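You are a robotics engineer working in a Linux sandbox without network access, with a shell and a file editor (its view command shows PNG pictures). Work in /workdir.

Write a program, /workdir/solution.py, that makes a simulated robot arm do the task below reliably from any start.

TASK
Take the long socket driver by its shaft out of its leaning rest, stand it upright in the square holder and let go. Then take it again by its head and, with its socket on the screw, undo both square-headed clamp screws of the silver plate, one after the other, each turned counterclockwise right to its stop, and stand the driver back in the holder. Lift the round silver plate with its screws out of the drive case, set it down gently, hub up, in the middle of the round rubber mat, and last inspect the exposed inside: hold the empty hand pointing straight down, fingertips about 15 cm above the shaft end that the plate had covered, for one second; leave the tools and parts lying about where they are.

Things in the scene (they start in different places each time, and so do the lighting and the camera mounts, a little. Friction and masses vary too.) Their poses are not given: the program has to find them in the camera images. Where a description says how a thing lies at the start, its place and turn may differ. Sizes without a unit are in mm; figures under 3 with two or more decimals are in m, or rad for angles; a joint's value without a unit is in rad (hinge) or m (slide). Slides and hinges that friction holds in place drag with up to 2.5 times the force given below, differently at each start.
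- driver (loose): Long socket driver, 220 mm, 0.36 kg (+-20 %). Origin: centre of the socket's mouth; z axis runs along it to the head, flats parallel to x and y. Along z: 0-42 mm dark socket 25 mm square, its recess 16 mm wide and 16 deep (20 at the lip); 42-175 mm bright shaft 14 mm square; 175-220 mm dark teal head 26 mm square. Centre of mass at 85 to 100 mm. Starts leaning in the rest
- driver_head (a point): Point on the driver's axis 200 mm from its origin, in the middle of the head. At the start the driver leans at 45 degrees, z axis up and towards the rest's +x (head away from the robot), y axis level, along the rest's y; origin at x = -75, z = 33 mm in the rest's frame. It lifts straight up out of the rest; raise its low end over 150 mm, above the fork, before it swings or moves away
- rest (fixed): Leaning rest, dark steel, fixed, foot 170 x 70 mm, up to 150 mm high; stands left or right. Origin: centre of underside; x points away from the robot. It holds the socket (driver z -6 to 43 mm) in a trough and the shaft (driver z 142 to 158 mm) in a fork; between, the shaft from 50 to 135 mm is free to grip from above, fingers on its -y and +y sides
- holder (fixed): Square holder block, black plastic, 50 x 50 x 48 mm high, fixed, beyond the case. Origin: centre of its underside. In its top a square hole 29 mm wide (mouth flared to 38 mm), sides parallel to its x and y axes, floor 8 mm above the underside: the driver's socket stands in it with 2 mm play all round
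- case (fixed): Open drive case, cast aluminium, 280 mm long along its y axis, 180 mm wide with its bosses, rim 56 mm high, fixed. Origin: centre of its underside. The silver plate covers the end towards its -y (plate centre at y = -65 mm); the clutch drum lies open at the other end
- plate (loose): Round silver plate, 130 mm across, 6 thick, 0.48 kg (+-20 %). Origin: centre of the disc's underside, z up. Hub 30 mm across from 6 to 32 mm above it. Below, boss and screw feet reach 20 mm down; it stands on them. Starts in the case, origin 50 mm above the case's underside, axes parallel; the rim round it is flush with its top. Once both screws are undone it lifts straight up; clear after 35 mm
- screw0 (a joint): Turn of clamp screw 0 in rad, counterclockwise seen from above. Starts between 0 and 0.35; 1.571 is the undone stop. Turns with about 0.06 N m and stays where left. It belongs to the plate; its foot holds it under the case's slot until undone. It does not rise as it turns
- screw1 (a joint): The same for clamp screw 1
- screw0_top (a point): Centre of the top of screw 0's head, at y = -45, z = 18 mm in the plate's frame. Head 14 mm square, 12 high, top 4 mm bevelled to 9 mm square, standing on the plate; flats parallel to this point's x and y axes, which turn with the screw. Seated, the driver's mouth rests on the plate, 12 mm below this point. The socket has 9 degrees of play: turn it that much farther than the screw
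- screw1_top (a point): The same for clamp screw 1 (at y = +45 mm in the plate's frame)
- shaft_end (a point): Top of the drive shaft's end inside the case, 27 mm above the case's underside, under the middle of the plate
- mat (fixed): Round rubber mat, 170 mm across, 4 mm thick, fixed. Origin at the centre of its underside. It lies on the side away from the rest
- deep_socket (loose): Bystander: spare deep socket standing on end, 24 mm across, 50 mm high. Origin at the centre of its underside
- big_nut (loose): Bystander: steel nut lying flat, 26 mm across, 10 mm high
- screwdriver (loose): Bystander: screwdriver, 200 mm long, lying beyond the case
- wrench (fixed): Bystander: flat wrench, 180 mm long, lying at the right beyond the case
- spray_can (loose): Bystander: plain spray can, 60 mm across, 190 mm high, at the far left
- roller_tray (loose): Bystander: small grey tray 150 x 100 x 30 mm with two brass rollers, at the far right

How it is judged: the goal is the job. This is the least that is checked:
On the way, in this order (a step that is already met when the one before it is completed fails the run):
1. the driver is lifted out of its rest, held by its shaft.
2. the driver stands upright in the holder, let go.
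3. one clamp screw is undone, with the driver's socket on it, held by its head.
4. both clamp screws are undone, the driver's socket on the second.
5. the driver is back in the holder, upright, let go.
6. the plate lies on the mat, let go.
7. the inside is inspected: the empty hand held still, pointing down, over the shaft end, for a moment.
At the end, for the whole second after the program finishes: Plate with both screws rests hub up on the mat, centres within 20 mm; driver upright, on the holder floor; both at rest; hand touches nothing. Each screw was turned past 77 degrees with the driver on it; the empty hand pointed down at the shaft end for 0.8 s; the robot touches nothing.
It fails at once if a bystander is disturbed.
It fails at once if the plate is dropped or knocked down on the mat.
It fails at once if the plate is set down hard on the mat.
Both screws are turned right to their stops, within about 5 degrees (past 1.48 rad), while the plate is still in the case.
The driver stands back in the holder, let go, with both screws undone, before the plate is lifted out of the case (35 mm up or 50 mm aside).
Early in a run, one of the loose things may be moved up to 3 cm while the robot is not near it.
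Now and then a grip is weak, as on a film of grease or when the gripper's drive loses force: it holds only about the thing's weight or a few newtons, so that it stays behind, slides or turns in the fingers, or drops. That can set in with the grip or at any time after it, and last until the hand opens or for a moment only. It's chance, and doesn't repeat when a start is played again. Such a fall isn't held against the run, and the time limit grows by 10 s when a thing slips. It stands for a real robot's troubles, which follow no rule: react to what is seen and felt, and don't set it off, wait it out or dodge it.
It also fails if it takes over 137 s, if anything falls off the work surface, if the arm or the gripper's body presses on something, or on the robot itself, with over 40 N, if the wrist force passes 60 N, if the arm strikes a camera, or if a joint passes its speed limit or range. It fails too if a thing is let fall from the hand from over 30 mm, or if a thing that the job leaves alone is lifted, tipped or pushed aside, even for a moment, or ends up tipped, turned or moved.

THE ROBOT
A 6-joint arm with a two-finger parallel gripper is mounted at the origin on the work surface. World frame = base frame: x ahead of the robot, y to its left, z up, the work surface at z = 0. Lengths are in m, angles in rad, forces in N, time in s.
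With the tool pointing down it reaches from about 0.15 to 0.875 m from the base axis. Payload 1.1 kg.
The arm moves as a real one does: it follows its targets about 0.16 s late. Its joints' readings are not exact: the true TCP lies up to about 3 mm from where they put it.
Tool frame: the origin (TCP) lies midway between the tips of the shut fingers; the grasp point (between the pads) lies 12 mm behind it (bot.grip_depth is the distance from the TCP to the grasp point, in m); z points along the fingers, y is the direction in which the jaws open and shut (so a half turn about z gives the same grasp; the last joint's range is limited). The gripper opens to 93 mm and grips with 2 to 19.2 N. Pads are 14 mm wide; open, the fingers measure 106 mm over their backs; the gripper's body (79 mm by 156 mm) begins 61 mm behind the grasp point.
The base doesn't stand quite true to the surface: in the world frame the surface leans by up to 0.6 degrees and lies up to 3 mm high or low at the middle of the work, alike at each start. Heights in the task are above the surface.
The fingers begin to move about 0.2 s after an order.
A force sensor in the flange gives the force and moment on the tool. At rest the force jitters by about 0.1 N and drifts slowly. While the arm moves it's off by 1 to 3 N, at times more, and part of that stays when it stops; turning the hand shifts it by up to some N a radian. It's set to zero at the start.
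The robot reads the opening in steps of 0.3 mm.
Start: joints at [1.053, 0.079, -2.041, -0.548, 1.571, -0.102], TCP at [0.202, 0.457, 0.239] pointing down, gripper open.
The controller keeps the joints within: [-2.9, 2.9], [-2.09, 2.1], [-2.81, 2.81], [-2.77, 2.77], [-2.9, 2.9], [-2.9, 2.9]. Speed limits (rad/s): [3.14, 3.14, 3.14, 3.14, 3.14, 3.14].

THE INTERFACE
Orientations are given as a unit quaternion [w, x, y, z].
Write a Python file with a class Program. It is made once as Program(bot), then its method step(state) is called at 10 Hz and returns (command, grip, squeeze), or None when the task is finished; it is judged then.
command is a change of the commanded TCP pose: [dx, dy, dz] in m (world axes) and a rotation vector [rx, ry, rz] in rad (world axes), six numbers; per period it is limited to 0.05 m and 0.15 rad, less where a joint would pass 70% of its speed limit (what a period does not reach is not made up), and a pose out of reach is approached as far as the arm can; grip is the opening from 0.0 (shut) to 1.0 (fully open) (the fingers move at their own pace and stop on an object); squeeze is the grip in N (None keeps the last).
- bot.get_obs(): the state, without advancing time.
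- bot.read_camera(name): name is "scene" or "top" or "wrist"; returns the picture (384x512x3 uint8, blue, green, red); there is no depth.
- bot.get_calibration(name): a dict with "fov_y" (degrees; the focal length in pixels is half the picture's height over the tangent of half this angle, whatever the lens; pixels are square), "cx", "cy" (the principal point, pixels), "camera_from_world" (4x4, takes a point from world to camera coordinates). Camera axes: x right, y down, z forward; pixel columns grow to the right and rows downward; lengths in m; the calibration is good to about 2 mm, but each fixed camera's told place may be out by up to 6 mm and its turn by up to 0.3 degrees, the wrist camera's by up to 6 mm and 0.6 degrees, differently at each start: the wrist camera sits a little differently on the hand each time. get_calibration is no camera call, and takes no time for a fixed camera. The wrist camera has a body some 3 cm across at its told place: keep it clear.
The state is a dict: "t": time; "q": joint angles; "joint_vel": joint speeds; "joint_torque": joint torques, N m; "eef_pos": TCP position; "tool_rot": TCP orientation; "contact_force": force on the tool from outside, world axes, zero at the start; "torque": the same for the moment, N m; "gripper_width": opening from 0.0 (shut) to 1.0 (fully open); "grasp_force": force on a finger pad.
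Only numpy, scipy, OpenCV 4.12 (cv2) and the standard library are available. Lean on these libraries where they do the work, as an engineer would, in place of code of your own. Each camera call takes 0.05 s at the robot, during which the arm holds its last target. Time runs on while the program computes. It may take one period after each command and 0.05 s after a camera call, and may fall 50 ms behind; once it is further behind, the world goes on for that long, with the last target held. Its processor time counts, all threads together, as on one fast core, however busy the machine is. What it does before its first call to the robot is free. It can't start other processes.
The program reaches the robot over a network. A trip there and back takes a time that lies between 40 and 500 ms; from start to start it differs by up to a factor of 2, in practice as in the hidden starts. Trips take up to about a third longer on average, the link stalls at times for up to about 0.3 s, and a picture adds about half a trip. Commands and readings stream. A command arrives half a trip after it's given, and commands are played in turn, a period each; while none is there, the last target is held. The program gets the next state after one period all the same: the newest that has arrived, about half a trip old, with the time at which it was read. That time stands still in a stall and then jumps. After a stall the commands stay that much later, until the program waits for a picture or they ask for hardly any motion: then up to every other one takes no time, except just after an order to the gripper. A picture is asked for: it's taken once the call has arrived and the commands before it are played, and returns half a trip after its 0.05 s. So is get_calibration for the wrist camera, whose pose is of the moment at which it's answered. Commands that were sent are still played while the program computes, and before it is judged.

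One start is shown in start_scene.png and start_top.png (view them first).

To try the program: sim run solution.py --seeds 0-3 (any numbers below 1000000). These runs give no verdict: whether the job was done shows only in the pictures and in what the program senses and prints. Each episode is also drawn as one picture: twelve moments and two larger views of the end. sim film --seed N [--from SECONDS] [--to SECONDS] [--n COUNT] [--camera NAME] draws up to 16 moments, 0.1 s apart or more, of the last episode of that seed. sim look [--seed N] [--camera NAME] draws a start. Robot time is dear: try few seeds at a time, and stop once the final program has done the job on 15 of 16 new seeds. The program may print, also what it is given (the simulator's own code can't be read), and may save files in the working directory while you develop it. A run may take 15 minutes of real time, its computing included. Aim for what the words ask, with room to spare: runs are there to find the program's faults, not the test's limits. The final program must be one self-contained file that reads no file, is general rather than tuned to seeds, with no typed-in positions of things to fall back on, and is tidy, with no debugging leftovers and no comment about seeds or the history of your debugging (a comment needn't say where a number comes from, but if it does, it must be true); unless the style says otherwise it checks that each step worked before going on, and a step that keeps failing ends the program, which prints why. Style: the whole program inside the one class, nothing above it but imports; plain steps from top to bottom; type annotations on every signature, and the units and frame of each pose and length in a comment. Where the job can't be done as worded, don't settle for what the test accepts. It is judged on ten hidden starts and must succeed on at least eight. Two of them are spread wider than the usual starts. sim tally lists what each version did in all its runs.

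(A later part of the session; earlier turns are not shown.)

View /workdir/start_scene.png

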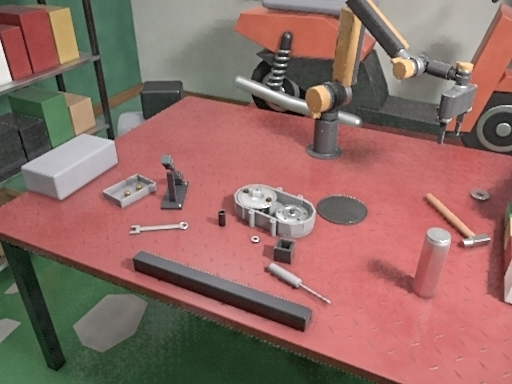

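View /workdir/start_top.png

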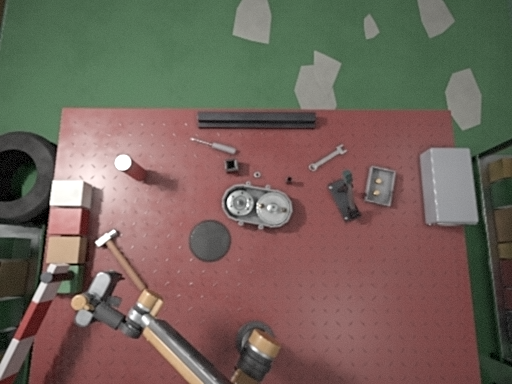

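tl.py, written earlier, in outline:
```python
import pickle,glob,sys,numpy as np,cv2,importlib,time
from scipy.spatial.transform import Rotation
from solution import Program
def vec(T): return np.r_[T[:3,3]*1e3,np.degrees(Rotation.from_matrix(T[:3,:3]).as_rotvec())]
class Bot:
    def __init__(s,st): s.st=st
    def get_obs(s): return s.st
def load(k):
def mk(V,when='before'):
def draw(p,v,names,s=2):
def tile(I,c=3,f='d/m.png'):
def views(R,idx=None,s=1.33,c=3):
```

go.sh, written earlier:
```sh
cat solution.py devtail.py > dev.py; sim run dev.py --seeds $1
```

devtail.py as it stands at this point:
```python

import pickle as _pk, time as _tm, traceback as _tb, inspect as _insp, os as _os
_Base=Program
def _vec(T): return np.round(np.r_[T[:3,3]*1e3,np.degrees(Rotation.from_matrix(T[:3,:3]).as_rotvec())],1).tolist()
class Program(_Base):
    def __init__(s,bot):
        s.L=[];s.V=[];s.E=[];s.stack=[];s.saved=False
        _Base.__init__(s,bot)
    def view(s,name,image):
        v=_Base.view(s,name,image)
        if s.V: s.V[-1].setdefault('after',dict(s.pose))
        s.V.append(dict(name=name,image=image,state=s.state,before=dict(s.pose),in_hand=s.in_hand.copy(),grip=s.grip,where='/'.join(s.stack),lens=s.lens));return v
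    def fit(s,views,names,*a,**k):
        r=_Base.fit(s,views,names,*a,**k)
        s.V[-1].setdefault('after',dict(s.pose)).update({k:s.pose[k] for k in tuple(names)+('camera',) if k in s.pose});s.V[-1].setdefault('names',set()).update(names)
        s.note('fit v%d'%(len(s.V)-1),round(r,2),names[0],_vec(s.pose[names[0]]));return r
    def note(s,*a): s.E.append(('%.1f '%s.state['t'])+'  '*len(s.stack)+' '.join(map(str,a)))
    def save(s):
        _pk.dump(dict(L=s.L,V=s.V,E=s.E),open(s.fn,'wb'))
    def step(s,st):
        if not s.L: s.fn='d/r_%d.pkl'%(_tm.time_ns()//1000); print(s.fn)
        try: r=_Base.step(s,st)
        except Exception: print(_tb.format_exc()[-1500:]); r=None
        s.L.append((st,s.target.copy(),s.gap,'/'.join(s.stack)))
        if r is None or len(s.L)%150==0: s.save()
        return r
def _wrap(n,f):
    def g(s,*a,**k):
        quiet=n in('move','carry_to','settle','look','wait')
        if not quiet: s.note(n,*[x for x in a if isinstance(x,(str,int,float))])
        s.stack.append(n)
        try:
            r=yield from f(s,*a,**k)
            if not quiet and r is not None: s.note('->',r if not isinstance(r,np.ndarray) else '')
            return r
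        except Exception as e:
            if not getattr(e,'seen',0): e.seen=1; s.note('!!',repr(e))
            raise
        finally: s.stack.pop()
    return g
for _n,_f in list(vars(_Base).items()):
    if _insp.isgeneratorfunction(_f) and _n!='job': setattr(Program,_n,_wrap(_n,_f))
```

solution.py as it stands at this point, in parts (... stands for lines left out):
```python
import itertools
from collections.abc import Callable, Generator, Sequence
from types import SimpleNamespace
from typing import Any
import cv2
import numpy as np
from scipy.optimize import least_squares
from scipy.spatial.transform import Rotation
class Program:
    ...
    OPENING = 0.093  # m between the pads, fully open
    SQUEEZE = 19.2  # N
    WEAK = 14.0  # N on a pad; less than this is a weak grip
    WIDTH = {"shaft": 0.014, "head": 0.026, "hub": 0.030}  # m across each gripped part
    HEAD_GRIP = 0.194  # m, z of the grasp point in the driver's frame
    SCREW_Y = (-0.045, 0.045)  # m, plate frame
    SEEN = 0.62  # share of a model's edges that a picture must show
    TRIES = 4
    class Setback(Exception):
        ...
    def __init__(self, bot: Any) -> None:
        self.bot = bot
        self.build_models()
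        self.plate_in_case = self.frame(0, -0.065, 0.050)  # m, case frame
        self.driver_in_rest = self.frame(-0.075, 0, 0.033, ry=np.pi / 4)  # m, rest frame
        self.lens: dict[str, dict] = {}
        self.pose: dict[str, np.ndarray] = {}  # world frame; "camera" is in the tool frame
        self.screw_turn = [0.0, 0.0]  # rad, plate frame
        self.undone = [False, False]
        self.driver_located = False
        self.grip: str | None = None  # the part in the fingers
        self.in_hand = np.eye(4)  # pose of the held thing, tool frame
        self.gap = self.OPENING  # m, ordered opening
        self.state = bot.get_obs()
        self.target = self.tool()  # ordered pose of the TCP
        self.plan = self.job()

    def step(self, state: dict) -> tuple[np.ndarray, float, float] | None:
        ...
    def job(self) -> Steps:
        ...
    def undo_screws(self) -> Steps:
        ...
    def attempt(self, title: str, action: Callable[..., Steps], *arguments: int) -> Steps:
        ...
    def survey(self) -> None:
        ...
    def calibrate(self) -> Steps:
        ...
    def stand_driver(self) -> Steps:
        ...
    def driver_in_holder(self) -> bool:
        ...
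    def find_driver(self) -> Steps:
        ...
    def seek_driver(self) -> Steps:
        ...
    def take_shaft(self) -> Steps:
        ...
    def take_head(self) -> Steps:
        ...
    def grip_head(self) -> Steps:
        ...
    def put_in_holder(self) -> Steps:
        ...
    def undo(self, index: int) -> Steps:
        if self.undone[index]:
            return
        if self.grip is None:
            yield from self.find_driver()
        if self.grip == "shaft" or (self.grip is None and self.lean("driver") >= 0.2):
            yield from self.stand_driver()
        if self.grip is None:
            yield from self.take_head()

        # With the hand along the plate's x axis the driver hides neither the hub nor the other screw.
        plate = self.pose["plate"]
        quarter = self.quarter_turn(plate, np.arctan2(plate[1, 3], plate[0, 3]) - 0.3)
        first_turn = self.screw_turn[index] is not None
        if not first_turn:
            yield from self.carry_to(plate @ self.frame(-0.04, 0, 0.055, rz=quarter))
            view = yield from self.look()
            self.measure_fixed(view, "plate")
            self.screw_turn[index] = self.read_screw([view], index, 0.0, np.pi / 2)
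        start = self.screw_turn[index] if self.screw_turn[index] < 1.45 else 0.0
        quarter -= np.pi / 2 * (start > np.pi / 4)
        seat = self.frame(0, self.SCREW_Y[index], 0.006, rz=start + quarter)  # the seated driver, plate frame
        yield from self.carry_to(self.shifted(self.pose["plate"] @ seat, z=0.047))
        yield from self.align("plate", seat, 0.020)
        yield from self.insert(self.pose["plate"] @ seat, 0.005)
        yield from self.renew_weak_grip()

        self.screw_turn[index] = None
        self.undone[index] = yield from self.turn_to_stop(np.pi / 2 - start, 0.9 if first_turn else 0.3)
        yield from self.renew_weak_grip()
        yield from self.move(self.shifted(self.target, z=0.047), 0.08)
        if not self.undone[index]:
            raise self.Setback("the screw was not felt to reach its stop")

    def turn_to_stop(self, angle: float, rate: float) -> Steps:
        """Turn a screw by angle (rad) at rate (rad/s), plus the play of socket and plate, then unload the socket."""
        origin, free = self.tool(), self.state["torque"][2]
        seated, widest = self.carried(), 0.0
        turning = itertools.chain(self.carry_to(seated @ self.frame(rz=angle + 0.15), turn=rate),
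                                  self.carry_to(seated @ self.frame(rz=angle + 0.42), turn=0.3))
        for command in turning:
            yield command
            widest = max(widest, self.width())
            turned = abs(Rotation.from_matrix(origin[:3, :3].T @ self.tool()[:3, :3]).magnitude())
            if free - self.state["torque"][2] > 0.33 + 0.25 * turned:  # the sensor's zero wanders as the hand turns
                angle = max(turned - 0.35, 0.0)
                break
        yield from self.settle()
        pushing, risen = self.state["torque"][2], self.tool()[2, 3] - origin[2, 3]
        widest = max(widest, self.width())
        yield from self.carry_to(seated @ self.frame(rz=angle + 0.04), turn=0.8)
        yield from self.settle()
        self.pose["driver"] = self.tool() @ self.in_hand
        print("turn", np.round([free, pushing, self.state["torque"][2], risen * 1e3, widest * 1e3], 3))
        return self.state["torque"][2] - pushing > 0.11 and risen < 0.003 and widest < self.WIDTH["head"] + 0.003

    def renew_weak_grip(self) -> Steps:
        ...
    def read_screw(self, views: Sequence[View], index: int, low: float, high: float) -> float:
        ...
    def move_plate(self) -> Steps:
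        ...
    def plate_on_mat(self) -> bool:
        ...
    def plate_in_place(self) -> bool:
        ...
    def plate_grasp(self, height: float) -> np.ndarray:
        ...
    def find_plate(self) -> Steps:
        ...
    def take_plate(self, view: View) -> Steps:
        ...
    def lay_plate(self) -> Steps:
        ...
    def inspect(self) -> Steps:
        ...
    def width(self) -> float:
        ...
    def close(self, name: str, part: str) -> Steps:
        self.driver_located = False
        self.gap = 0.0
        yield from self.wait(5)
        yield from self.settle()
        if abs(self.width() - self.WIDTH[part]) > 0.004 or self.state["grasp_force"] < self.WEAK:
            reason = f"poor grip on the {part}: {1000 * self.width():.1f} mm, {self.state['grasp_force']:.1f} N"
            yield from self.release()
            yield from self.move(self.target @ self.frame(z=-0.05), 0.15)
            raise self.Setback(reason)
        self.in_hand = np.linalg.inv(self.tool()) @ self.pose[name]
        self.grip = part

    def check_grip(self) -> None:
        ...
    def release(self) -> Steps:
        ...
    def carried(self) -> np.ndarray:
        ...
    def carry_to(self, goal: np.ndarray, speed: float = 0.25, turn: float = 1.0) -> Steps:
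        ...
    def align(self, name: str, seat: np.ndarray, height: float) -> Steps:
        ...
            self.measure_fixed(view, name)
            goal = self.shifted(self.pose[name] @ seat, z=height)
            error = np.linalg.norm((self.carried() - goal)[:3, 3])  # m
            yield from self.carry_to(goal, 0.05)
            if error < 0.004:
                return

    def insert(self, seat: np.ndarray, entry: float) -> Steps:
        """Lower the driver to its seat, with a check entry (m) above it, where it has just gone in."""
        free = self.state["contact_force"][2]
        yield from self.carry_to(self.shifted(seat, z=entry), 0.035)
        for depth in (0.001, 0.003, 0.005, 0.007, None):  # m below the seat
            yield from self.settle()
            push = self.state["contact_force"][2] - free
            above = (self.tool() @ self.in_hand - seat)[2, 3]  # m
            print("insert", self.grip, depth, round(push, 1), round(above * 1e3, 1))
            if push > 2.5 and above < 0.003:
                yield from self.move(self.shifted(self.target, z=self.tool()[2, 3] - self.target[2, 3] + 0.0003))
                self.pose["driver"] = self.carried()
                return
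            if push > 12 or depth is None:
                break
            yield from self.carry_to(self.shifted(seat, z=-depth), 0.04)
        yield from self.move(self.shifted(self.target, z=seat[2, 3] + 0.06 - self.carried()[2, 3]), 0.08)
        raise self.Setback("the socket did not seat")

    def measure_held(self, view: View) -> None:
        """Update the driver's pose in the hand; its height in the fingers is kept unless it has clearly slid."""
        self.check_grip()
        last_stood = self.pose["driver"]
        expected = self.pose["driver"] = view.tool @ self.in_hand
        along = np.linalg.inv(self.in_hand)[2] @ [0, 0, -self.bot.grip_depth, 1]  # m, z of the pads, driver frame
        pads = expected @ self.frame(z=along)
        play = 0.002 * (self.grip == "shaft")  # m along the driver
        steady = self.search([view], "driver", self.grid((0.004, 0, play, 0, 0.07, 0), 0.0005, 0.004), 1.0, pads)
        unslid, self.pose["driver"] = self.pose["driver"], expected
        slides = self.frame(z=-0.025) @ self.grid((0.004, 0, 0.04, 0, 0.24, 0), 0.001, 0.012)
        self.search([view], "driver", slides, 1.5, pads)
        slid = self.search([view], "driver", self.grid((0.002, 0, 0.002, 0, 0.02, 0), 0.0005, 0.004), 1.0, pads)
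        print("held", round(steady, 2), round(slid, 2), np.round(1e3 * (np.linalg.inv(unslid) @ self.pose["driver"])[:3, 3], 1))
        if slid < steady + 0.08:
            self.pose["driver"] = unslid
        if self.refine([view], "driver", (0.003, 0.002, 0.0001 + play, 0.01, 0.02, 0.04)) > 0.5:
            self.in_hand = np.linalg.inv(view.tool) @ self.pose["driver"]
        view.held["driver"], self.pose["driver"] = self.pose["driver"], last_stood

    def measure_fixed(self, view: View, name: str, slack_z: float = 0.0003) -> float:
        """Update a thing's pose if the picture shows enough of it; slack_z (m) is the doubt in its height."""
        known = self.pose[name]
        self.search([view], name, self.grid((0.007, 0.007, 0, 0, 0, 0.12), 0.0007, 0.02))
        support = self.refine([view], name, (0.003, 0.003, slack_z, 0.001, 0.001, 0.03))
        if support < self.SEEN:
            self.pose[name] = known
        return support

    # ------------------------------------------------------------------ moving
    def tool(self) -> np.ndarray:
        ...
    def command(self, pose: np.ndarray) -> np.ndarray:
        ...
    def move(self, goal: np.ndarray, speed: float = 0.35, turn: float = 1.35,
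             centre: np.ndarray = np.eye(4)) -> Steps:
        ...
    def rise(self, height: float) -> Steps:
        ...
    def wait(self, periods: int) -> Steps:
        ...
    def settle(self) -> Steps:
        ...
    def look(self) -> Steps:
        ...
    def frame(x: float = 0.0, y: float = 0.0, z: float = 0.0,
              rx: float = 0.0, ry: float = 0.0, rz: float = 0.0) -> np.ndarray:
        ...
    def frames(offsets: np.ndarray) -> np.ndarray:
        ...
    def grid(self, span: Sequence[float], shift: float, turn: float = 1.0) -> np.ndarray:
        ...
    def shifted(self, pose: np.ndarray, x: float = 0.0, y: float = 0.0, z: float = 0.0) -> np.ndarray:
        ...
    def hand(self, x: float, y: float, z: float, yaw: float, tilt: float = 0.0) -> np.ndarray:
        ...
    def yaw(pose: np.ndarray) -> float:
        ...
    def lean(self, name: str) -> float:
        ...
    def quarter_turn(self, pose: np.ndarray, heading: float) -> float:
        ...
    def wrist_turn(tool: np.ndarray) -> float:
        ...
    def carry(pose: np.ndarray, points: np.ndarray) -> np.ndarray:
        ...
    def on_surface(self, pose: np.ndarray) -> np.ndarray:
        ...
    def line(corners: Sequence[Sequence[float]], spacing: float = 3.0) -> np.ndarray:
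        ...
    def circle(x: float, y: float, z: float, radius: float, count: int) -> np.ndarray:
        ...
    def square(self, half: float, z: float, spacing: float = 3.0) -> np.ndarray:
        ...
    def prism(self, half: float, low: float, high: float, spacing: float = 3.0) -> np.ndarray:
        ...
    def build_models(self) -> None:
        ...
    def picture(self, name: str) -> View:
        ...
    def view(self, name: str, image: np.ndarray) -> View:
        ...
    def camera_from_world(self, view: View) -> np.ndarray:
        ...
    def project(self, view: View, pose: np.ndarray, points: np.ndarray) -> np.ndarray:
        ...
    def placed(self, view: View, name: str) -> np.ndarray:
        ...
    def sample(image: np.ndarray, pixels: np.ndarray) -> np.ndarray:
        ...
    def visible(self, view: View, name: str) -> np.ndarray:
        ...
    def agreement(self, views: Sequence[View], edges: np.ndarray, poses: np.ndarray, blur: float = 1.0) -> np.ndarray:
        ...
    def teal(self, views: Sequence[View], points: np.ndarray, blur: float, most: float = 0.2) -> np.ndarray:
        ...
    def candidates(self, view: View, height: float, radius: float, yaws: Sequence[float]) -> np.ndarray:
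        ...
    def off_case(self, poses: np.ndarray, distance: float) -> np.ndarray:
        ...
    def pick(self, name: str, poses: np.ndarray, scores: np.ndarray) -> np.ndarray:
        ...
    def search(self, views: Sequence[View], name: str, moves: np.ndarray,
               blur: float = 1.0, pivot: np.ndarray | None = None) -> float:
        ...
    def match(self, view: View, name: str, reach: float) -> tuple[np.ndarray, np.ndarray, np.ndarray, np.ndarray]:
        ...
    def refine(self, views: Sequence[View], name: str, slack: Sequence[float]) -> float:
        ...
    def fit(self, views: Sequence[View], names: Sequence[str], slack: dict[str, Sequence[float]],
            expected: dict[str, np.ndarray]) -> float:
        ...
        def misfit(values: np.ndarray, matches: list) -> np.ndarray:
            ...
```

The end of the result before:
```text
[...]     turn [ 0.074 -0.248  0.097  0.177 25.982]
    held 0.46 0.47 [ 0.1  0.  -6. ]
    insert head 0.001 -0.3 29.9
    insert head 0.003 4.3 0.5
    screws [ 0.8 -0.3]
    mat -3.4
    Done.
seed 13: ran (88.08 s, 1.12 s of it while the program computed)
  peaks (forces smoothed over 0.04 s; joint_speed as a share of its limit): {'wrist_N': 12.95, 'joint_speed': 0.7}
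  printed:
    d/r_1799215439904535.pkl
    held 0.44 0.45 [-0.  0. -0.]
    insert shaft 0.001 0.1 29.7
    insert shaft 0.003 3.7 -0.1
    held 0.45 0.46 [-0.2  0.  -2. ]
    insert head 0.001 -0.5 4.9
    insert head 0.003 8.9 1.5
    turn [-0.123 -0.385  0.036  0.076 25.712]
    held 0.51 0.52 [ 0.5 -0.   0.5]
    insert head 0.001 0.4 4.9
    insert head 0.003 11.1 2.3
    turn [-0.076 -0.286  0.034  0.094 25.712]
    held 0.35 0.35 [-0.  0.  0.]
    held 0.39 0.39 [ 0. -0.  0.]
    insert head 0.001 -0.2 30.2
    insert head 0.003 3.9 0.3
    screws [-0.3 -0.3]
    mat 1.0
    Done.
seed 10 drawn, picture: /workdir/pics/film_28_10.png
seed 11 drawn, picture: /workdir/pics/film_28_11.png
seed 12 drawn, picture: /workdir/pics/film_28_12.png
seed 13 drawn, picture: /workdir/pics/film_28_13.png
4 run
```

```bash
cd /workdir; cat > t9.py <<'E'
from tl import *
from scipy.optimize import minimize
D=[]
for f in sorted(glob.glob('d/r_*'))[2:]:
    R=pickle.load(open(f,'rb'));L=R['L']
    touch=[b[0]['eef_pos'][2] for a,b in zip(L,L[1:]) if 'release' in b[3] and 'release' not in a[3] and 'holder' in b[3]]
    hz=R['V'][3]['after']['holder'][2,3]+.008
    for V in R['V']:
        if 'align' in V['where'] and 'driver' in V.get('after',{}):
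            p,v=mk(V,'after');ih=np.linalg.inv(v.tool)@p.pose['driver'];D.append((p,v,ih,touch[-1]-hz))
print(len(D),np.array([d[3] for d in D])[::4]*1e3)
def model(p,g,bands):
    ht,zt,hs,hb,zb,ho,hi,t,dz=g
    head=[p.square(ht,zt,2),p.square(hb,zb,2)]+[p.line([(a,b,177),(a,b,218)],3) for a in(-hs,hs) for b in(-hs,hs)]
    if bands: head+=[p.square(h,z+dz+s*t,5) for z in(183.5,189.5,204.5,210.5) for h,s in((ho,-1),(hi,1))]
    p.edges['driver']=np.concatenate([p.prism(12.5,0,42,2.5),p.prism(7,42,175,5)]+head)
    p.solids['driver'][2]=(min(ht,hs,hb,hi)-.1,zb+.1,zt-.1)
def scan(g,bands,show=False):
    E=[];M=[]
    for p,v,ih,z in D[::1 if show else 2]:
        model(p,g,bands);sc=[]
        for dz in np.arange(-.009,.0121,.003):
            T=ih.copy();T[0,3]+=(z+dz-T[2,3])*-.2;T[2,3]=z+dz;p.pose['driver']=v.tool@T;pads=p.pose['driver']@p.frame(z=.194)
            sc.append(p.search([v],'driver',p.grid((.005,.0005,0,0,.03,0),.0005,.004),1.,pads))
        E.append(sc)
    E=np.array(E);print(g,bands,E.mean(0).round(3),'argmax',np.bincount(E.argmax(1),minlength=8));return E
g0=[12.6,219.5,12.6,12.6,175.4,13.6,13,1.1,0]
scan(g0,0);scan(g0,1)
def cost(g):
    s=0
    for p,v,ih,z in D[::3]:
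        model(p,g,1);T=ih.copy();T[0,3]+=(z-T[2,3])*-.2;T[2,3]=z;p.pose['driver']=v.tool@T;pads=p.pose['driver']@p.frame(z=.194)
        poses=pads@p.grid((.003,.0005,0,0,.016,0),.0005,.004)@(np.linalg.inv(pads)@p.pose['driver']);e=p.visible(v,'driver')
        s+=(p.agreement([v],e[::2],poses,.7)+p.agreement([v],e[1::2],poses,.7)).max()/2
    return s/len(D[::3])
g=list(g0);best=cost(g)
for it in range(2):
  for k in (0,2,3,5,6,7,8):
    for d in(-.3,.3):
        while True:
            h=list(g);h[k]=round(h[k]+d,2);c=cost(h)
            if c>best+.001:g,best=h,c
            else:break
print(g,best);scan(g,1,True);scan(g,0,True)
E
OMP_NUM_THREADS=1 python3 t9.py
```

```text
46 [181.98 181.98 182.17 182.31 182.31 182.14 182.29 182.68 182.95 181.85 183.04 181.  ]
[12.6, 219.5, 12.6, 12.6, 175.4, 13.6, 13, 1.1, 0] 0 [0.42 0.44 0.45 0.47 0.48 0.48 0.46 0.44] argmax [0 0 1 3 8 9 1 1]
[12.6, 219.5, 12.6, 12.6, 175.4, 13.6, 13, 1.1, 0] 1 [0.41 0.43 0.44 0.46 0.47 0.47 0.45 0.42] argmax [ 0  0  1  4  7 11  0  0]
[12.6, 219.5, 12.9, 12.3, 175.4, 13.6, 13.3, 1.1, 0] 0.4711616775020957
[12.6, 219.5, 12.9, 12.3, 175.4, 13.6, 13.3, 1.1, 0] 1 [0.41 0.42 0.44 0.46 0.47 0.47 0.44 0.42] argmax [ 0  0  1 13 11 19  2  0]
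[12.6, 219.5, 12.9, 12.3, 175.4, 13.6, 13.3, 1.1, 0] 0 [0.42 0.44 0.45 0.47 0.48 0.48 0.46 0.43] argmax [ 0  0  1  8 18 13  5  1]
```

```bash
cd /workdir; cat > t10.py <<'E'
from tl import *
for f in sorted(glob.glob('d/r_*'))[-4:]:
    R=pickle.load(open(f,'rb'))
    for V in R['V']:
        if V.get('grip') in('head','shaft'):
            p,v=mk(V,'after');z=.194 if V['grip']=='head' else .105
            ih=np.linalg.inv(v.tool)@p.pose['driver']
            print(V['grip'],'before',(V['in_hand']@[0,0,z,1])[:3]*1e3,'after',(ih@[0,0,z,1])[:3]*1e3,'mouth',ih[:3,3]*1e3,'d',vec(np.linalg.inv(V['in_hand'])@ih))
    print()
E
python3 t10.py; python3 tl.py e -1 | grep -v fit
```

```text
shaft before [ -0.09   0.46 -11.38] after [  0.21  -0.12 -10.75] mouth [-77.15  -0.09  60.24] d [-0.13  0.55 -0.21 -0.01  0.43  1.01]
head before [ -0.5   -0.08 -11.28] after [ -0.54   0.37 -11.28] mouth [ -0.48   0.1  182.72] d [ 0.13 -0.35 -0.    0.03 -0.05 -1.54]
head before [ -0.54   0.37 -11.28] after [ -0.89   0.26 -11.27] mouth [ -1.41  -0.03 182.73] d [-0.93  0.11 -0.01  0.    0.17 -0.65]
head before [ -0.89   0.26 -11.27] after [ -0.94   0.58 -11.25] mouth [ -3.34  -0.83 182.73] d [-1.96  0.72 -0.    0.31  0.57  1.39]
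head before [ -0.94   0.58 -11.25] after [ -0.92   0.58 -11.25] mouth [ -3.46  -1.08 182.73] d [-0.13  0.25 -0.01  0.07  0.04  0.25]

shaft before [  0.09   0.28 -11.48] after [ 1.1  -0.27 -9.23] mouth [-76.34  -0.18  61.68] d [ 1.38  0.42 -0.79 -0.07  0.52  1.11]
head before [ -0.48  -0.29 -11.35] after [ -0.42  -0.19 -11.34] mouth [ -2.95   0.55 182.64] d [-2.33 -0.92  0.01 -0.24  0.71  0.45]
head before [ -0.42  -0.19 -11.34] after [  0.02   0.09 -11.32] mouth [ -2.16  -0.68 182.67] d [ 0.8   1.23 -0.01  0.45 -0.1  -0.81]
head before [  0.02   0.09 -11.32] after [  0.24   0.21 -11.31] mouth [ -2.25  -0.76 182.67] d [-0.09  0.08 -0.    0.06  0.09 -0.58]
head before [  0.24   0.21 -11.31] after [  0.44   0.27 -11.3 ] mouth [ -2.81  -0.75 182.67] d [-0.56 -0.02 -0.01  0.01  0.22 -0.24]

shaft before [  0.    -0.39 -11.37] after [ -0.44   0.32 -11.28] mouth [-78.22   0.19  59.24] d [-1.71 -0.55 -0.37  0.09  0.8   0.7 ]
head before [ -0.35   0.05 -11.46] after [  0.53   0.53 -11.44] mouth [ -1.99   0.06 182.54] d [-1.56 -0.06  0.    0.13  0.72  1.14]
head before [  0.53   0.53 -11.44] after [  1.21   0.74 -11.42] mouth [ -1.13  -1.27 182.56] d [ 0.88  1.31 -0.01  0.46 -0.05 -3.42]
head before [  1.21   0.74 -11.42] after [  1.32   0.73 -11.4 ] mouth [ -2.23   0.   182.57] d [-1.05 -1.32 -0.01 -0.39  0.34  0.07]

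shaft before [ -0.09  -0.36 -11.19] after [-1.8  -0.4  -7.27] mouth [-76.76  -0.59  66.26] d [ 4.36  0.17 -3.89  0.06 -1.45  1.15]
head before [ -0.31   0.26 -11.41] after [  0.13   0.03 -11.4 ] mouth [ -0.55  -0.26 182.59] d [-0.17  0.64 -0.01  0.12  0.18 -0.23]
head before [  0.13   0.03 -11.4 ] after [  0.86   0.32 -11.4 ] mouth [ -1.52  -0.78 182.59] d [-0.97  0.52  0.    0.23  0.5  -1.98]
head before [  0.86   0.32 -11.4 ] after [  1.13   0.58 -11.39] mouth [ -3.48  -0.38 182.56] d [-1.94 -0.47  0.01 -0.07  0.66 -1.05]

1.1 attempt calibrating the wrist camera
1.1   calibrate
1.1     rise 0.26
7.9 attempt standing the driver in the holder
7.9   stand_driver
7.9     find_driver
7.9       rise 0.24
11.0     take_shaft
13.0       close driver shaft
15.9     put_in_holder
20.0       insert 0.03
24.0       release
24.9     find_driver
27.2 undo_screws
27.2   attempt undoing screw 1 1
27.2     undo 1
27.2       find_driver
27.2       take_head
27.2         grip_head
28.2           close driver head
32.0       align plate 0.02
33.6       insert 0.005
36.2       renew_weak_grip
36.2       turn_to_stop 1.3207963267948966 0.9
41.7         -> True
41.7       renew_weak_grip
42.6   attempt undoing screw 0 0
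42.6     undo 0
44.6       align plate 0.02
46.3       insert 0.005
48.8       renew_weak_grip
48.8       turn_to_stop 1.5007963267948965 0.9
54.5         -> True
54.5       renew_weak_grip
55.4   attempt putting the driver back
55.4     stand_driver
55.4       put_in_holder
57.2         align holder 0.052
59.0         insert 0.03
63.1         release
64.0       find_driver
65.0 attempt moving the plate to the mat
65.0   move_plate
65.0     find_plate
65.0       rise 0.25
68.6       -> namespace(name='wrist', colour=array([[[ 49.67579 ,  50.332752,  61.058243],
        [ 58.12041 ,  58.669235,  67.07592 ],
        [ 74.99754 ,  74.99581 ,  80.315704],
        ...,
        [ 78.40516 ,  80.57153 , 159.01306 ],
        [ 79.54365 ,  81.546196, 159.66035 ],
        [ 80.30558 ,  82.305595, 160.3141  ]],

       [[ 55.032764,  55.08414 ,  63.878372],
        [ 65.09417 ,  65.17408 ,  72.00642 ],
        [ 81.34495 ,  81.232506,  85.22435 ],
        ...,
        [ 78.417114,  80.555244, 158.69508 ],
        [ 80.11717 ,  82.11931 , 160.28525 ],
        [ 79.38208 ,  81.382095, 159.54933 ]],

       [[ 68.89735 ,  68.28519 ,  73.716675],
        [ 78.451035,  78.06318 ,  82.08329 ],
        [ 90.482185,  89.871315,  91.874725],
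        ...,
        [ 79.93583 ,  81.96367 , 160.21638 ],
        [ 78.720985,  80.72185 , 159.33014 ],
        [ 78.07248 ,  80.07418 , 158.84535 ]],

       ...,

       [[  9.933825,  11.868763,  17.101917],
        [ 11.032713,  12.747042,  18.309832],
        [ 13.863955,  14.833135,  21.472263],
        ...,
        [ 92.13883 ,  94.58204 , 167.13925 ],
        [ 92.11034 ,  94.35749 , 167.11034 ],
        [ 91.34464 ,  93.898575, 166.34462 ]],

       [[ 17.38154 ,  19.651522,  24.109558],
        [ 17.015135,  18.814934,  23.852182],
        [ 15.214724,  16.188168,  22.161226],
        ...,
        [ 93.35577 ,  95.49517 , 168.35577 ],
        [ 92.326645,  94.49216 , 167.32663 ],
        [ 91.51539 ,  94.06846 , 166.51538 ]],

       [[ 22.566   ,  24.120201,  28.461565],
        [ 23.374916,  24.706812,  29.60208 ],
        [ 21.688911,  22.578175,  28.026808],
        ...,
        [ 93.26489 ,  95.37904 , 168.2649  ],
        [ 92.333595,  94.39179 , 167.33359 ],
        [ 92.22429 ,  94.44748 , 167.2243  ]]],
      shape=(384, 512, 3), dtype=float32), grain=array([[[ 0.00000000e+00,  0.00000000e+00],
        [ 8.77808213e-01,  0.00000000e+00],
        [ 8.84595931e-01,  0.00000000e+00],
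        ...,
        [ 6.94678258e-03,  0.00000000e+00],
        [ 1.98220443e-02,  0.00000000e+00],
        [ 0.00000000e+00,  0.00000000e+00]],

       [[-7.95069873e-01,  0.00000000e+00],
        [ 2.81597048e-01,  8.66621912e-01],
        [ 4.04945761e-01,  7.96123683e-01],
        ...,
        [-2.12087715e-03,  7.02603022e-03],
        [-9.73928079e-04, -5.10841189e-03],
        [-2.23154482e-02,  0.00000000e+00]],

       [[-8.64400744e-01,  0.00000000e+00],
        [ 1.05457497e-03,  9.02868450e-01],
        [ 1.81155518e-01,  8.03541183e-01],
        ...,
        [-1.36805950e-02, -1.08421780e-02],
        [ 5.54739730e-03, -3.82703473e-03],
        [-4.42031975e-04,  0.00000000e+00]],

       ...,

       [[-8.31319988e-02,  0.00000000e+00],
        [-1.06404029e-01, -1.22943781e-01],
        [-1.34178866e-02, -3.96569848e-01],
        ...,
        [-2.12479923e-02,  6.57404913e-03],
        [-3.54199670e-03, -1.00540705e-02],
        [-2.80089211e-04,  0.00000000e+00]],

       [[-6.42192960e-01,  0.00000000e+00],
        [-5.88131428e-01, -6.28712326e-02],
        [-3.68761271e-01,  2.56805241e-01],
        ...,
        [-1.00408988e-02,  1.36078685e-04],
        [ 1.69738345e-02, -1.69612523e-02],
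        [-2.88020028e-03,  0.00000000e+00]],

       [[ 0.00000000e+00,  0.00000000e+00],
        [ 3.99983749e-02,  0.00000000e+00],
        [ 1.03656743e-02,  0.00000000e+00],
        ...,
        [ 1.25782995e-03,  0.00000000e+00],
        [ 2.25640852e-02,  0.00000000e+00],
        [ 0.00000000e+00,  0.00000000e+00]]],
      shape=(384, 512, 2), dtype=float32), redness=array([[0.08163033, 0.05768072, 0.03034537, ..., 0.30218098, 0.2990513 ,
        0.29703984],
       [0.06328492, 0.04346809, 0.02140894, ..., 0.3014069 , 0.29788333,
        0.29957002],
       [0.03352732, 0.02231579, 0.00993036, ..., 0.29846936, 0.3022791 ,
        0.30423033],
       ...,
       [0.10686301, 0.10895281, 0.11791283, ..., 0.25754964, 0.2584766 ,
        0.25851133],
       [0.06991784, 0.08038105, 0.1023671 , ..., 0.25668612, 0.25844434,
        0.25820065],
       [0.05981342, 0.06587728, 0.07717066, ..., 0.25696248, 0.25891098,
        0.25837457]], shape=(384, 512), dtype=float32), focal=np.float64(324.4828689991532), centre=array([266.12376466, 188.30870418]), tool=array([[-1.76796000e-01, -9.84246694e-01,  1.27246625e-03,
         4.27841949e-01],
       [-9.84247156e-01,  1.76794679e-01, -1.08543770e-03,
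        -4.17808645e-02],
       [ 8.43373203e-04, -1.44432233e-03, -9.99998601e-01,
         1.21132420e-01],
       [ 0.00000000e+00,  0.00000000e+00,  0.00000000e+00,
         1.00000000e+00]]), gap=0.09310386597938144, held={})
68.6     take_plate
69.9       close plate hub
73.4     lay_plate
81.9       release
82.4     find_plate
83.7       -> namespace(name='wrist', colour=array([[[ 67.114075,  68.664345, 144.1175  ],
        [ 67.17322 ,  68.50455 , 144.28653 ],
        [ 66.83704 ,  67.896965, 144.44664 ],
        ...,
        [109.28093 , 110.05948 , 112.175354],
        [111.71939 , 112.66459 , 113.89263 ],
        [117.76921 , 118.7675  , 119.77608 ]],

       [[ 67.82257 ,  69.15561 , 144.82428 ],
        [ 67.153984,  68.6537  , 144.21178 ],
        [ 67.011505,  68.23467 , 144.39893 ],
        ...,
        [104.85697 , 105.41419 , 107.97241 ],
        [112.18968 , 113.07937 , 114.50233 ],
        [120.15904 , 121.155624, 122.22327 ]],

       [[ 67.54594 ,  68.7183  , 144.55193 ],
        [ 67.470924,  68.74761 , 144.61206 ],
        [ 66.83659 ,  68.44661 , 144.5582  ],
        ...,
        [105.07701 , 105.9667  , 108.94104 ],
        [118.382576, 119.35518 , 121.4164  ],
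        [126.27855 , 127.2777  , 128.73573 ]],

       ...,

       [[ 12.729002,  12.898816,  22.066917],
        [ 16.06465 ,  16.318638,  25.375158],
        [ 13.415921,  14.026782,  22.586596],
        ...,
        [ 64.400154,  65.70765 , 138.59778 ],
        [ 63.824486,  65.01998 , 138.01999 ],
        [ 62.570415,  63.845833, 136.84666 ]],

       [[ 18.869596,  19.148405,  26.270283],
        [ 21.140278,  21.752428,  28.763138],
        [ 18.26383 ,  18.788107,  25.549526],
        ...,
        [ 63.197346,  64.9181  , 137.75299 ],
        [ 62.49619 ,  63.748894, 136.72064 ],
        [ 62.40008 ,  63.849266, 136.8484  ]],

       [[ 21.508432,  21.841219,  27.9645  ],
        [ 22.797205,  23.573458,  29.364283],
        [ 22.996569,  23.771675,  29.395267],
        ...,
        [ 63.231655,  65.06015 , 137.50708 ],
        [ 61.56562 ,  62.787663, 135.67606 ],
        [ 61.793964,  63.01884 , 136.01541 ]]],
      shape=(384, 512, 3), dtype=float32), grain=array([[[ 0.0000000e+00,  0.0000000e+00],
        [ 4.1944394e-03,  0.0000000e+00],
        [ 2.5564993e-03,  0.0000000e+00],
        ...,
        [ 1.4498131e-01,  0.0000000e+00],
        [ 6.3094646e-01,  0.0000000e+00],
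        [ 0.0000000e+00,  0.0000000e+00]],

       [[-1.2464279e-03,  0.0000000e+00],
        [ 3.0304922e-03, -3.3349628e-03],
        [ 1.9486484e-03, -1.5942196e-03],
        ...,
        [-1.5182398e-01, -3.4458452e-01],
        [ 6.1413318e-01,  4.2986506e-01],
        [-4.3295011e-01,  0.0000000e+00]],

       [[-5.0700225e-02,  0.0000000e+00],
        [-2.1177597e-02, -5.7647293e-03],
        [ 2.0259004e-03, -5.2431693e-05],
        ...,
        [ 6.4575410e-01,  4.8862490e-01],
        [ 2.9234400e-01,  8.0689949e-01],
        [-6.8318784e-01,  0.0000000e+00]],

       ...,

       [[-3.3540267e-01,  0.0000000e+00],
        [-2.6380610e-01,  9.7666942e-02],
        [-9.1121458e-02,  1.3248500e-02],
        ...,
        [-2.8527894e-03, -4.8886505e-03],
        [ 6.2365588e-03,  2.3943512e-02],
        [-1.5420581e-02,  0.0000000e+00]],

       [[-3.8489875e-01,  0.0000000e+00],
        [-3.9692032e-01,  3.7186690e-02],
        [-3.6782947e-01, -2.3241551e-01],
        ...,
        [-1.5826957e-02,  4.4872584e-03],
        [-8.6686714e-03,  4.9768254e-02],
        [-2.8983030e-02,  0.0000000e+00]],

       [[ 0.0000000e+00,  0.0000000e+00],
        [ 3.8890741e-03,  0.0000000e+00],
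        [ 5.4834478e-02,  0.0000000e+00],
        ...,
        [ 5.9536262e-03,  0.0000000e+00],
        [ 2.0817867e-02,  0.0000000e+00],
        [ 0.0000000e+00,  0.0000000e+00]]],
      shape=(384, 512, 2), dtype=float32), redness=array([[0.32413676, 0.32553646, 0.32946754, ..., 0.00873481, 0.00498076,
        0.00390099],
       [0.32339817, 0.3244709 , 0.32740006, ..., 0.0109613 , 0.00574743,
        0.00405364],
       [0.32508916, 0.32509664, 0.32665244, ..., 0.01266175, 0.00790431,
        0.00528246],
       ...,
       [0.16679667, 0.14679791, 0.15119772, ..., 0.32495928, 0.32729563,
        0.33078074],
       [0.10886611, 0.09942074, 0.10509276, ..., 0.3270963 , 0.33098334,
        0.33076534],
       [0.08771891, 0.07939408, 0.07685973, ..., 0.32550582, 0.33364075,
        0.3332655 ]], shape=(384, 512), dtype=float32), focal=np.float64(324.4828689991532), centre=array([266.12376466, 188.30870418]), tool=array([[ 5.27199099e-01, -8.49738614e-01, -2.32355260e-03,
         5.34209236e-01],
       [-8.49741754e-01, -5.27197906e-01, -1.14868034e-03,
         3.56864825e-01],
       [-2.48894025e-04,  2.58000290e-03, -9.99996641e-01,
         1.18483175e-01],
       [ 0.00000000e+00,  0.00000000e+00,  0.00000000e+00,
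         1.00000000e+00]]), gap=0.09310386597938144, held={})
83.7 attempt inspecting the inside
83.7   inspect
83.7     rise 0.25
```

```bash
cd /workdir; python3 - <<'E'
s=open('solution.py').read()
a=s.index("    def measure_held("); b=s.index("    def measure_fixed(")
s=s[:a]+'''    def measure_held(self, view: View) -> None:
        """Update the driver's pose in the hand; where the pads hold it is kept unless it has clearly slid."""
        self.check_grip()
        last_stood = self.pose["driver"]
        expected = self.pose["driver"] = view.tool @ self.in_hand
        along = np.linalg.inv(self.in_hand)[2] @ [0, 0, -self.bot.grip_depth, 1]  # m, z of the pads, driver frame
        pads = expected @ self.frame(z=along)
        blur = 1.0 if self.grip == "head" else 2.5  # pixels; held by the shaft, the head is close to the lens
        steady = self.search([view], "driver", self.grid((0.001, 0, 0, 0, 0.05, 0), 0.0005, 0.004), blur, pads)
        unslid, self.pose["driver"] = self.pose["driver"], expected
        slides = self.grid((0.001, 0, 0, 0, 0.3, 0), 0.001, 0.006)[:, None] \\
            @ self.frame(z=-0.025) @ self.grid((0, 0, 0.04, 0, 0, 0), 0.001)
        gain = self.search([view], "driver", slides.reshape(-1, 4, 4), blur, pads) - steady
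        slid = gain > 0.05 and np.linalg.norm((self.pose["driver"] - unslid)[:3, 3]) > 0.005  # m
        print("held", round(steady, 2), round(gain, 2), np.round(1e3 * (np.linalg.inv(expected) @ self.pose["driver"])[:3, 3], 1))
        if slid:
            print(f"{self.state['t']:.1f} s: the driver has slid in the fingers")
        else:
            self.pose["driver"] = unslid
        if self.grip == "head" or slid:
            self.refine([view], "driver", (0.003, 0.002, 0.0001, 0.01, 0.02, 0.04))
        self.in_hand = np.linalg.inv(view.tool) @ self.pose["driver"]
        view.held["driver"], self.pose["driver"] = self.pose["driver"], last_stood

'''+s[b:]
s=s.replace('''entry: float) -> Steps:
        """Lower the driver to its seat, with a check entry (m) above it, where it has just gone in."""''','''entry: float) -> Steps:
        """Lower the driver until it bears on its seat, with a check entry (m) above it, where it has just gone in."""''')
s=s.replace("if push > 2.5 and above < 0.003:","if push > 2.5 and above < 0.7 * entry:").replace("@ seat, 0.005)","@ seat, 0.006)")
s=s.replace("for depth in (0.001, 0.003, 0.005, 0.007, None):","for depth in (0.0015, 0.004, 0.007, None):")
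s=s.replace('''        yield from self.move(self.shifted(self.target, z=seat[2, 3] + 0.06 - self.carried()[2, 3]), 0.08)
''','''        yield from self.move(self.shifted(self.target, z=seat[2, 3] + 0.06 - self.carried()[2, 3]), 0.08)
        self.missed_seats += 1
''')
s=s.replace('''        if self.grip == "shaft" or (self.grip is None and self.lean("driver") >= 0.2):
''','''        fallen = self.grip is None and self.lean("driver") >= 0.2
        if fallen or self.grip == "shaft" or self.missed_seats >= 2:
''')
s=s.replace('''        self.driver_located = False
        self.gap = 0.0
''','''        self.driver_located = False
        self.missed_seats = 0
        self.gap = 0.0
''').replace('''        self.driver_located = False
        self.grip: str''','''        self.driver_located = False
        self.missed_seats = 0  # insertions that failed with the present grip
        self.grip: str''')
s=s.replace('''        yield from self.align("plate", seat, 0.020)
''','''        yield from self.align("plate", seat, 0.020)
        self.screw_turn[index] = None
''').replace('''
        self.screw_turn[index] = None
        self.undone[index]''','''        self.undone[index]''')
s=s.replace('''np.round([free, pushing, self.state["torque"][2], risen * 1e3, widest * 1e3], 3))''','''np.round([free, pushing, self.state["torque"][2], risen * 1e3, widest * 1e3], 2).tolist())''')
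open('solution.py','w').write(s)
s=open('devtail.py').read()
s=s.replace("r if not isinstance(r,np.ndarray) else ''","str(r)[:10]")
s=s.replace("        s.L.append(",'''        if s.inj and r is not None:
            for j in s.inj:
                w='/'.join(s.stack)
                if j['where'] in w: j['n']=j.get('n',0)+1
                if j.get('n',0)>=j['at'] and j.get('left',1)>0 and 'on' not in j: j['on']=1; j['left']=j['len']; print('INJECT',round(st['t'],1),j); s.note('INJECT')
                if j.get('on') and j['left']>0:
                    j['left']-=1
                    if j['kind']=='open': r=(r[0],(s.WIDTH.get(s.grip,.03)+j.get('by',.004))/.093,r[2])
                    if j['kind']=='weak':
                        r=(r[0],r[1],2.0)
                        if s.gap>0: j['left']=0
                    if j['kind']=='exec': exec(j['code'])
        s.L.append(''')
s=s.replace("        _Base.__init__(s,bot)",'''        s.inj=None
        for f in sorted(_os.listdir('inj')):
            try: _os.rename('inj/'+f,'d/used_'+f); s.inj=eval(open('d/used_'+f).read()); break
            except OSError: pass
        _Base.__init__(s,bot)''')
open('devtail.py','w').write(s)
E
mkdir -p inj
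echo "[dict(where='undo/carry_to',at=8,kind='open',len=8)]" > inj/a
echo "[dict(where='put_in_holder/carry_to',at=10,kind='open',len=8,by=.02)]" > inj/b
echo "[dict(where='lay_plate',at=12,kind='open',len=8)]" > inj/c
echo "[dict(where='turn_to_stop',at=5,kind='weak',len=300)]" > inj/d
sh go.sh 20-23
```

```text
seed 20: ran (113.94 s, 1.37 s of it while the program computed)
  peaks (forces smoothed over 0.04 s; joint_speed as a share of its limit): {'wrist_N': 20.14, 'joint_speed': 0.7}
  printed:
    d/r_1799215604814958.pkl
    INJECT 16.4 {'where': 'put_in_holder/carry_to', 'at': 10, 'kind': 'open', 'len': 8, 'by': 0.02, 'n': 10, 'on': 1, 'left': 8}
    held 0.06 0.12 [35.9  0.  -7.7]
    17.7 s: the driver has slid in the fingers
    18.6 s, standing the driver in the holder: the shaft slipped out of the fingers
    held 0.35 0.01 [-0.4  0.   6. ]
    insert shaft 0.0015 -0.6 29.3
    insert shaft 0.004 10.1 2.1
    48.3 s, undoing screw 1: the head slipped out of the fingers
    held 0.35 0.06 [ 0.2 -0.  -5. ]
    55.2 s: the driver has slid in the fingers
    held 0.41 0.01 [ 0.2  0.  -2. ]
    insert head 0.0015 0.7 6.4
    insert head 0.004 0.5 -1.2
    insert head 0.007 9.5 -1.4
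    turn [0.2, -0.31, -0.06, 0.14, 25.98]
    held 0.48 -0.0 [ 0.  0. -0.]
    held 0.46 0.0 [ 0.  0. -0.]
    insert head 0.0015 0.6 6.2
    insert head 0.004 5.2 -0.4
    turn [0.13, -0.3, -0.02, 0.06, 25.71]
    held 0.32 -0.0 [0. 0. 5.]
    insert head 0.0015 0.2 29.8
    insert head 0.004 0.4 -1.6
    insert head 0.007 5.3 -2.4
    screws [-0.3 -1.5]
    mat 0.7
    Done.
seed 21: stopped at 43.34 s: the arm or the gripper's body pressed on something with over 40 N (arm upper on driver_c5) (43.34 s, 1.04 s of it while the program computed)
  peaks (forces smoothed over 0.04 s; joint_speed as a share of its limit): {'wrist_N': 7.46, 'joint_speed': 0.69}
  printed:
    d/r_1799215604815249.pkl
    held 0.35 0.04 [-0.3 -0.  -3. ]
    insert shaft 0.0015 -0.7 29.4
    insert shaft 0.004 7.8 1.0
    INJECT 30.7 {'where': 'undo/carry_to', 'at': 8, 'kind': 'open', 'len': 8, 'n': 8, 'on': 1, 'left': 8}
    32.4 s, undoing screw 1: the head slipped out of the fingers
    41.1 s, undoing screw 1: the driver is not to be seen
seed 22: ran (114.82 s, 2.46 s of it while the program computed)
  peaks (forces smoothed over 0.04 s; joint_speed as a share of its limit): {'wrist_N': 26.48, 'joint_speed': 0.67}
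  printed:
    d/r_1799215604824653.pkl
    held 0.31 0.03 [ 0.4 -0.  -1. ]
    insert shaft 0.0015 0.5 29.5
    insert shaft 0.004 9.4 1.1
    held 0.4 0.02 [ 0.2  0.  -3. ]
    insert head 0.0015 -0.1 5.8
    insert head 0.004 11.9 2.7
    INJECT 35.7 {'where': 'turn_to_stop', 'at': 5, 'kind': 'weak', 'len': 300, 'n': 5, 'on': 1, 'left': 300}
    turn [0.06, -0.08, 0.02, -0.13, 31.4]
    40.9 s: renewing a weak grip
    43.5 s, undoing screw 1: the screw was not felt to reach its stop
    held 0.19 0.02 [3.4 0.  7. ]
    held 0.37 0.02 [-6.9  0.  -3.9]
    held 0.42 0.01 [-1.  0. -3.]
    insert head 0.0015 1.0 6.1
    insert head 0.004 13.6 3.6
    turn [0.03, -0.18, 0.06, 0.19, 26.25]
    held 0.49 0.0 [-3.5  0.   0. ]
    held 0.42 0.0 [1.2 0.  0. ]
    insert head 0.0015 0.4 6.2
    insert head 0.004 15.1 4.1
    turn [0.02, -0.18, 0.06, 0.31, 26.25]
    held 0.33 0.01 [-10.5   0.    1.3]
    held 0.33 -0.0 [ 1.3 -0.   0. ]
    insert head 0.0015 19.2 41.8
    80.0 s, putting the driver back: the socket did not seat
    held 0.33 0.01 [ 2.5  0.  -2. ]
    insert head 0.0015 19.5 41.5
    84.3 s, putting the driver back: the socket did not seat
    held 0.32 0.0 [ 0. -0.  1.]
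    insert head 0.0015 -0.1 29.7
    insert head 0.004 9.0 2.3
    screws [0.8 0.8]
    99.7 s, moving the plate to the mat: the hub slipped out of the fingers
    104.4 s, moving the plate to the mat: the plate is not to be seen hub up
    108.7 s, moving the plate to the mat: the plate is not to be seen hub up
    113.2 s, moving the plate to the mat: the plate is not to be seen hub up
    Stopped: moving the plate to the mat failed 4 times.
seed 23: ran (76.57 s, 1.07 s of it while the program computed)
  peaks (forces smoothed over 0.04 s; joint_speed as a share of its limit): {'wrist_N': 20.15, 'joint_speed': 0.65}
  printed:
    d/r_1799215604816893.pkl
    held 0.37 0.04 [ 2.3  0.  -6. ]
    insert shaft 0.0015 -0.6 29.7
    insert shaft 0.004 9.7 3.2
    held 0.39 0.02 [ 0.2  0.  -4. ]
    insert head 0.0015 -0.1 6.0
    insert head 0.004 15.4 4.6
    38.1 s, undoing screw 1: the socket did not seat
    held 0.41 0.02 [-2.2  0.  -3. ]
    insert head 0.0015 -0.5 5.7
    insert head 0.004 15.5 4.6
    45.3 s, undoing screw 1: the socket did not seat
    held 0.26 0.01 [-2.2  0.  -2. ]
    insert head 0.0015 -0.7 29.9
    insert head 0.004 10.6 3.5
    held 0.4 0.02 [ 1.  0. -6.]
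    held 0.37 0.03 [-3.6 -0.  -5. ]
    insert head 0.0015 5.4 7.9
    insert head 0.004 23.3 7.5
    67.3 s, undoing screw 1: the socket did not seat
    held 0.4 0.02 [ 1.4  0.  -5. ]
    insert head 0.0015 5.3 7.7
    insert head 0.004 23.3 7.4
    74.8 s, undoing screw 1: the socket did not seat
    Stopped: undoing screw 1 failed 4 times.
seed 20 drawn, picture: /workdir/pics/film_32_20.png
seed 21 drawn, picture: /workdir/pics/film_32_21.png
seed 22 drawn, picture: /workdir/pics/film_32_22.png
seed 23 drawn, picture: /workdir/pics/film_32_23.png
4 run
```

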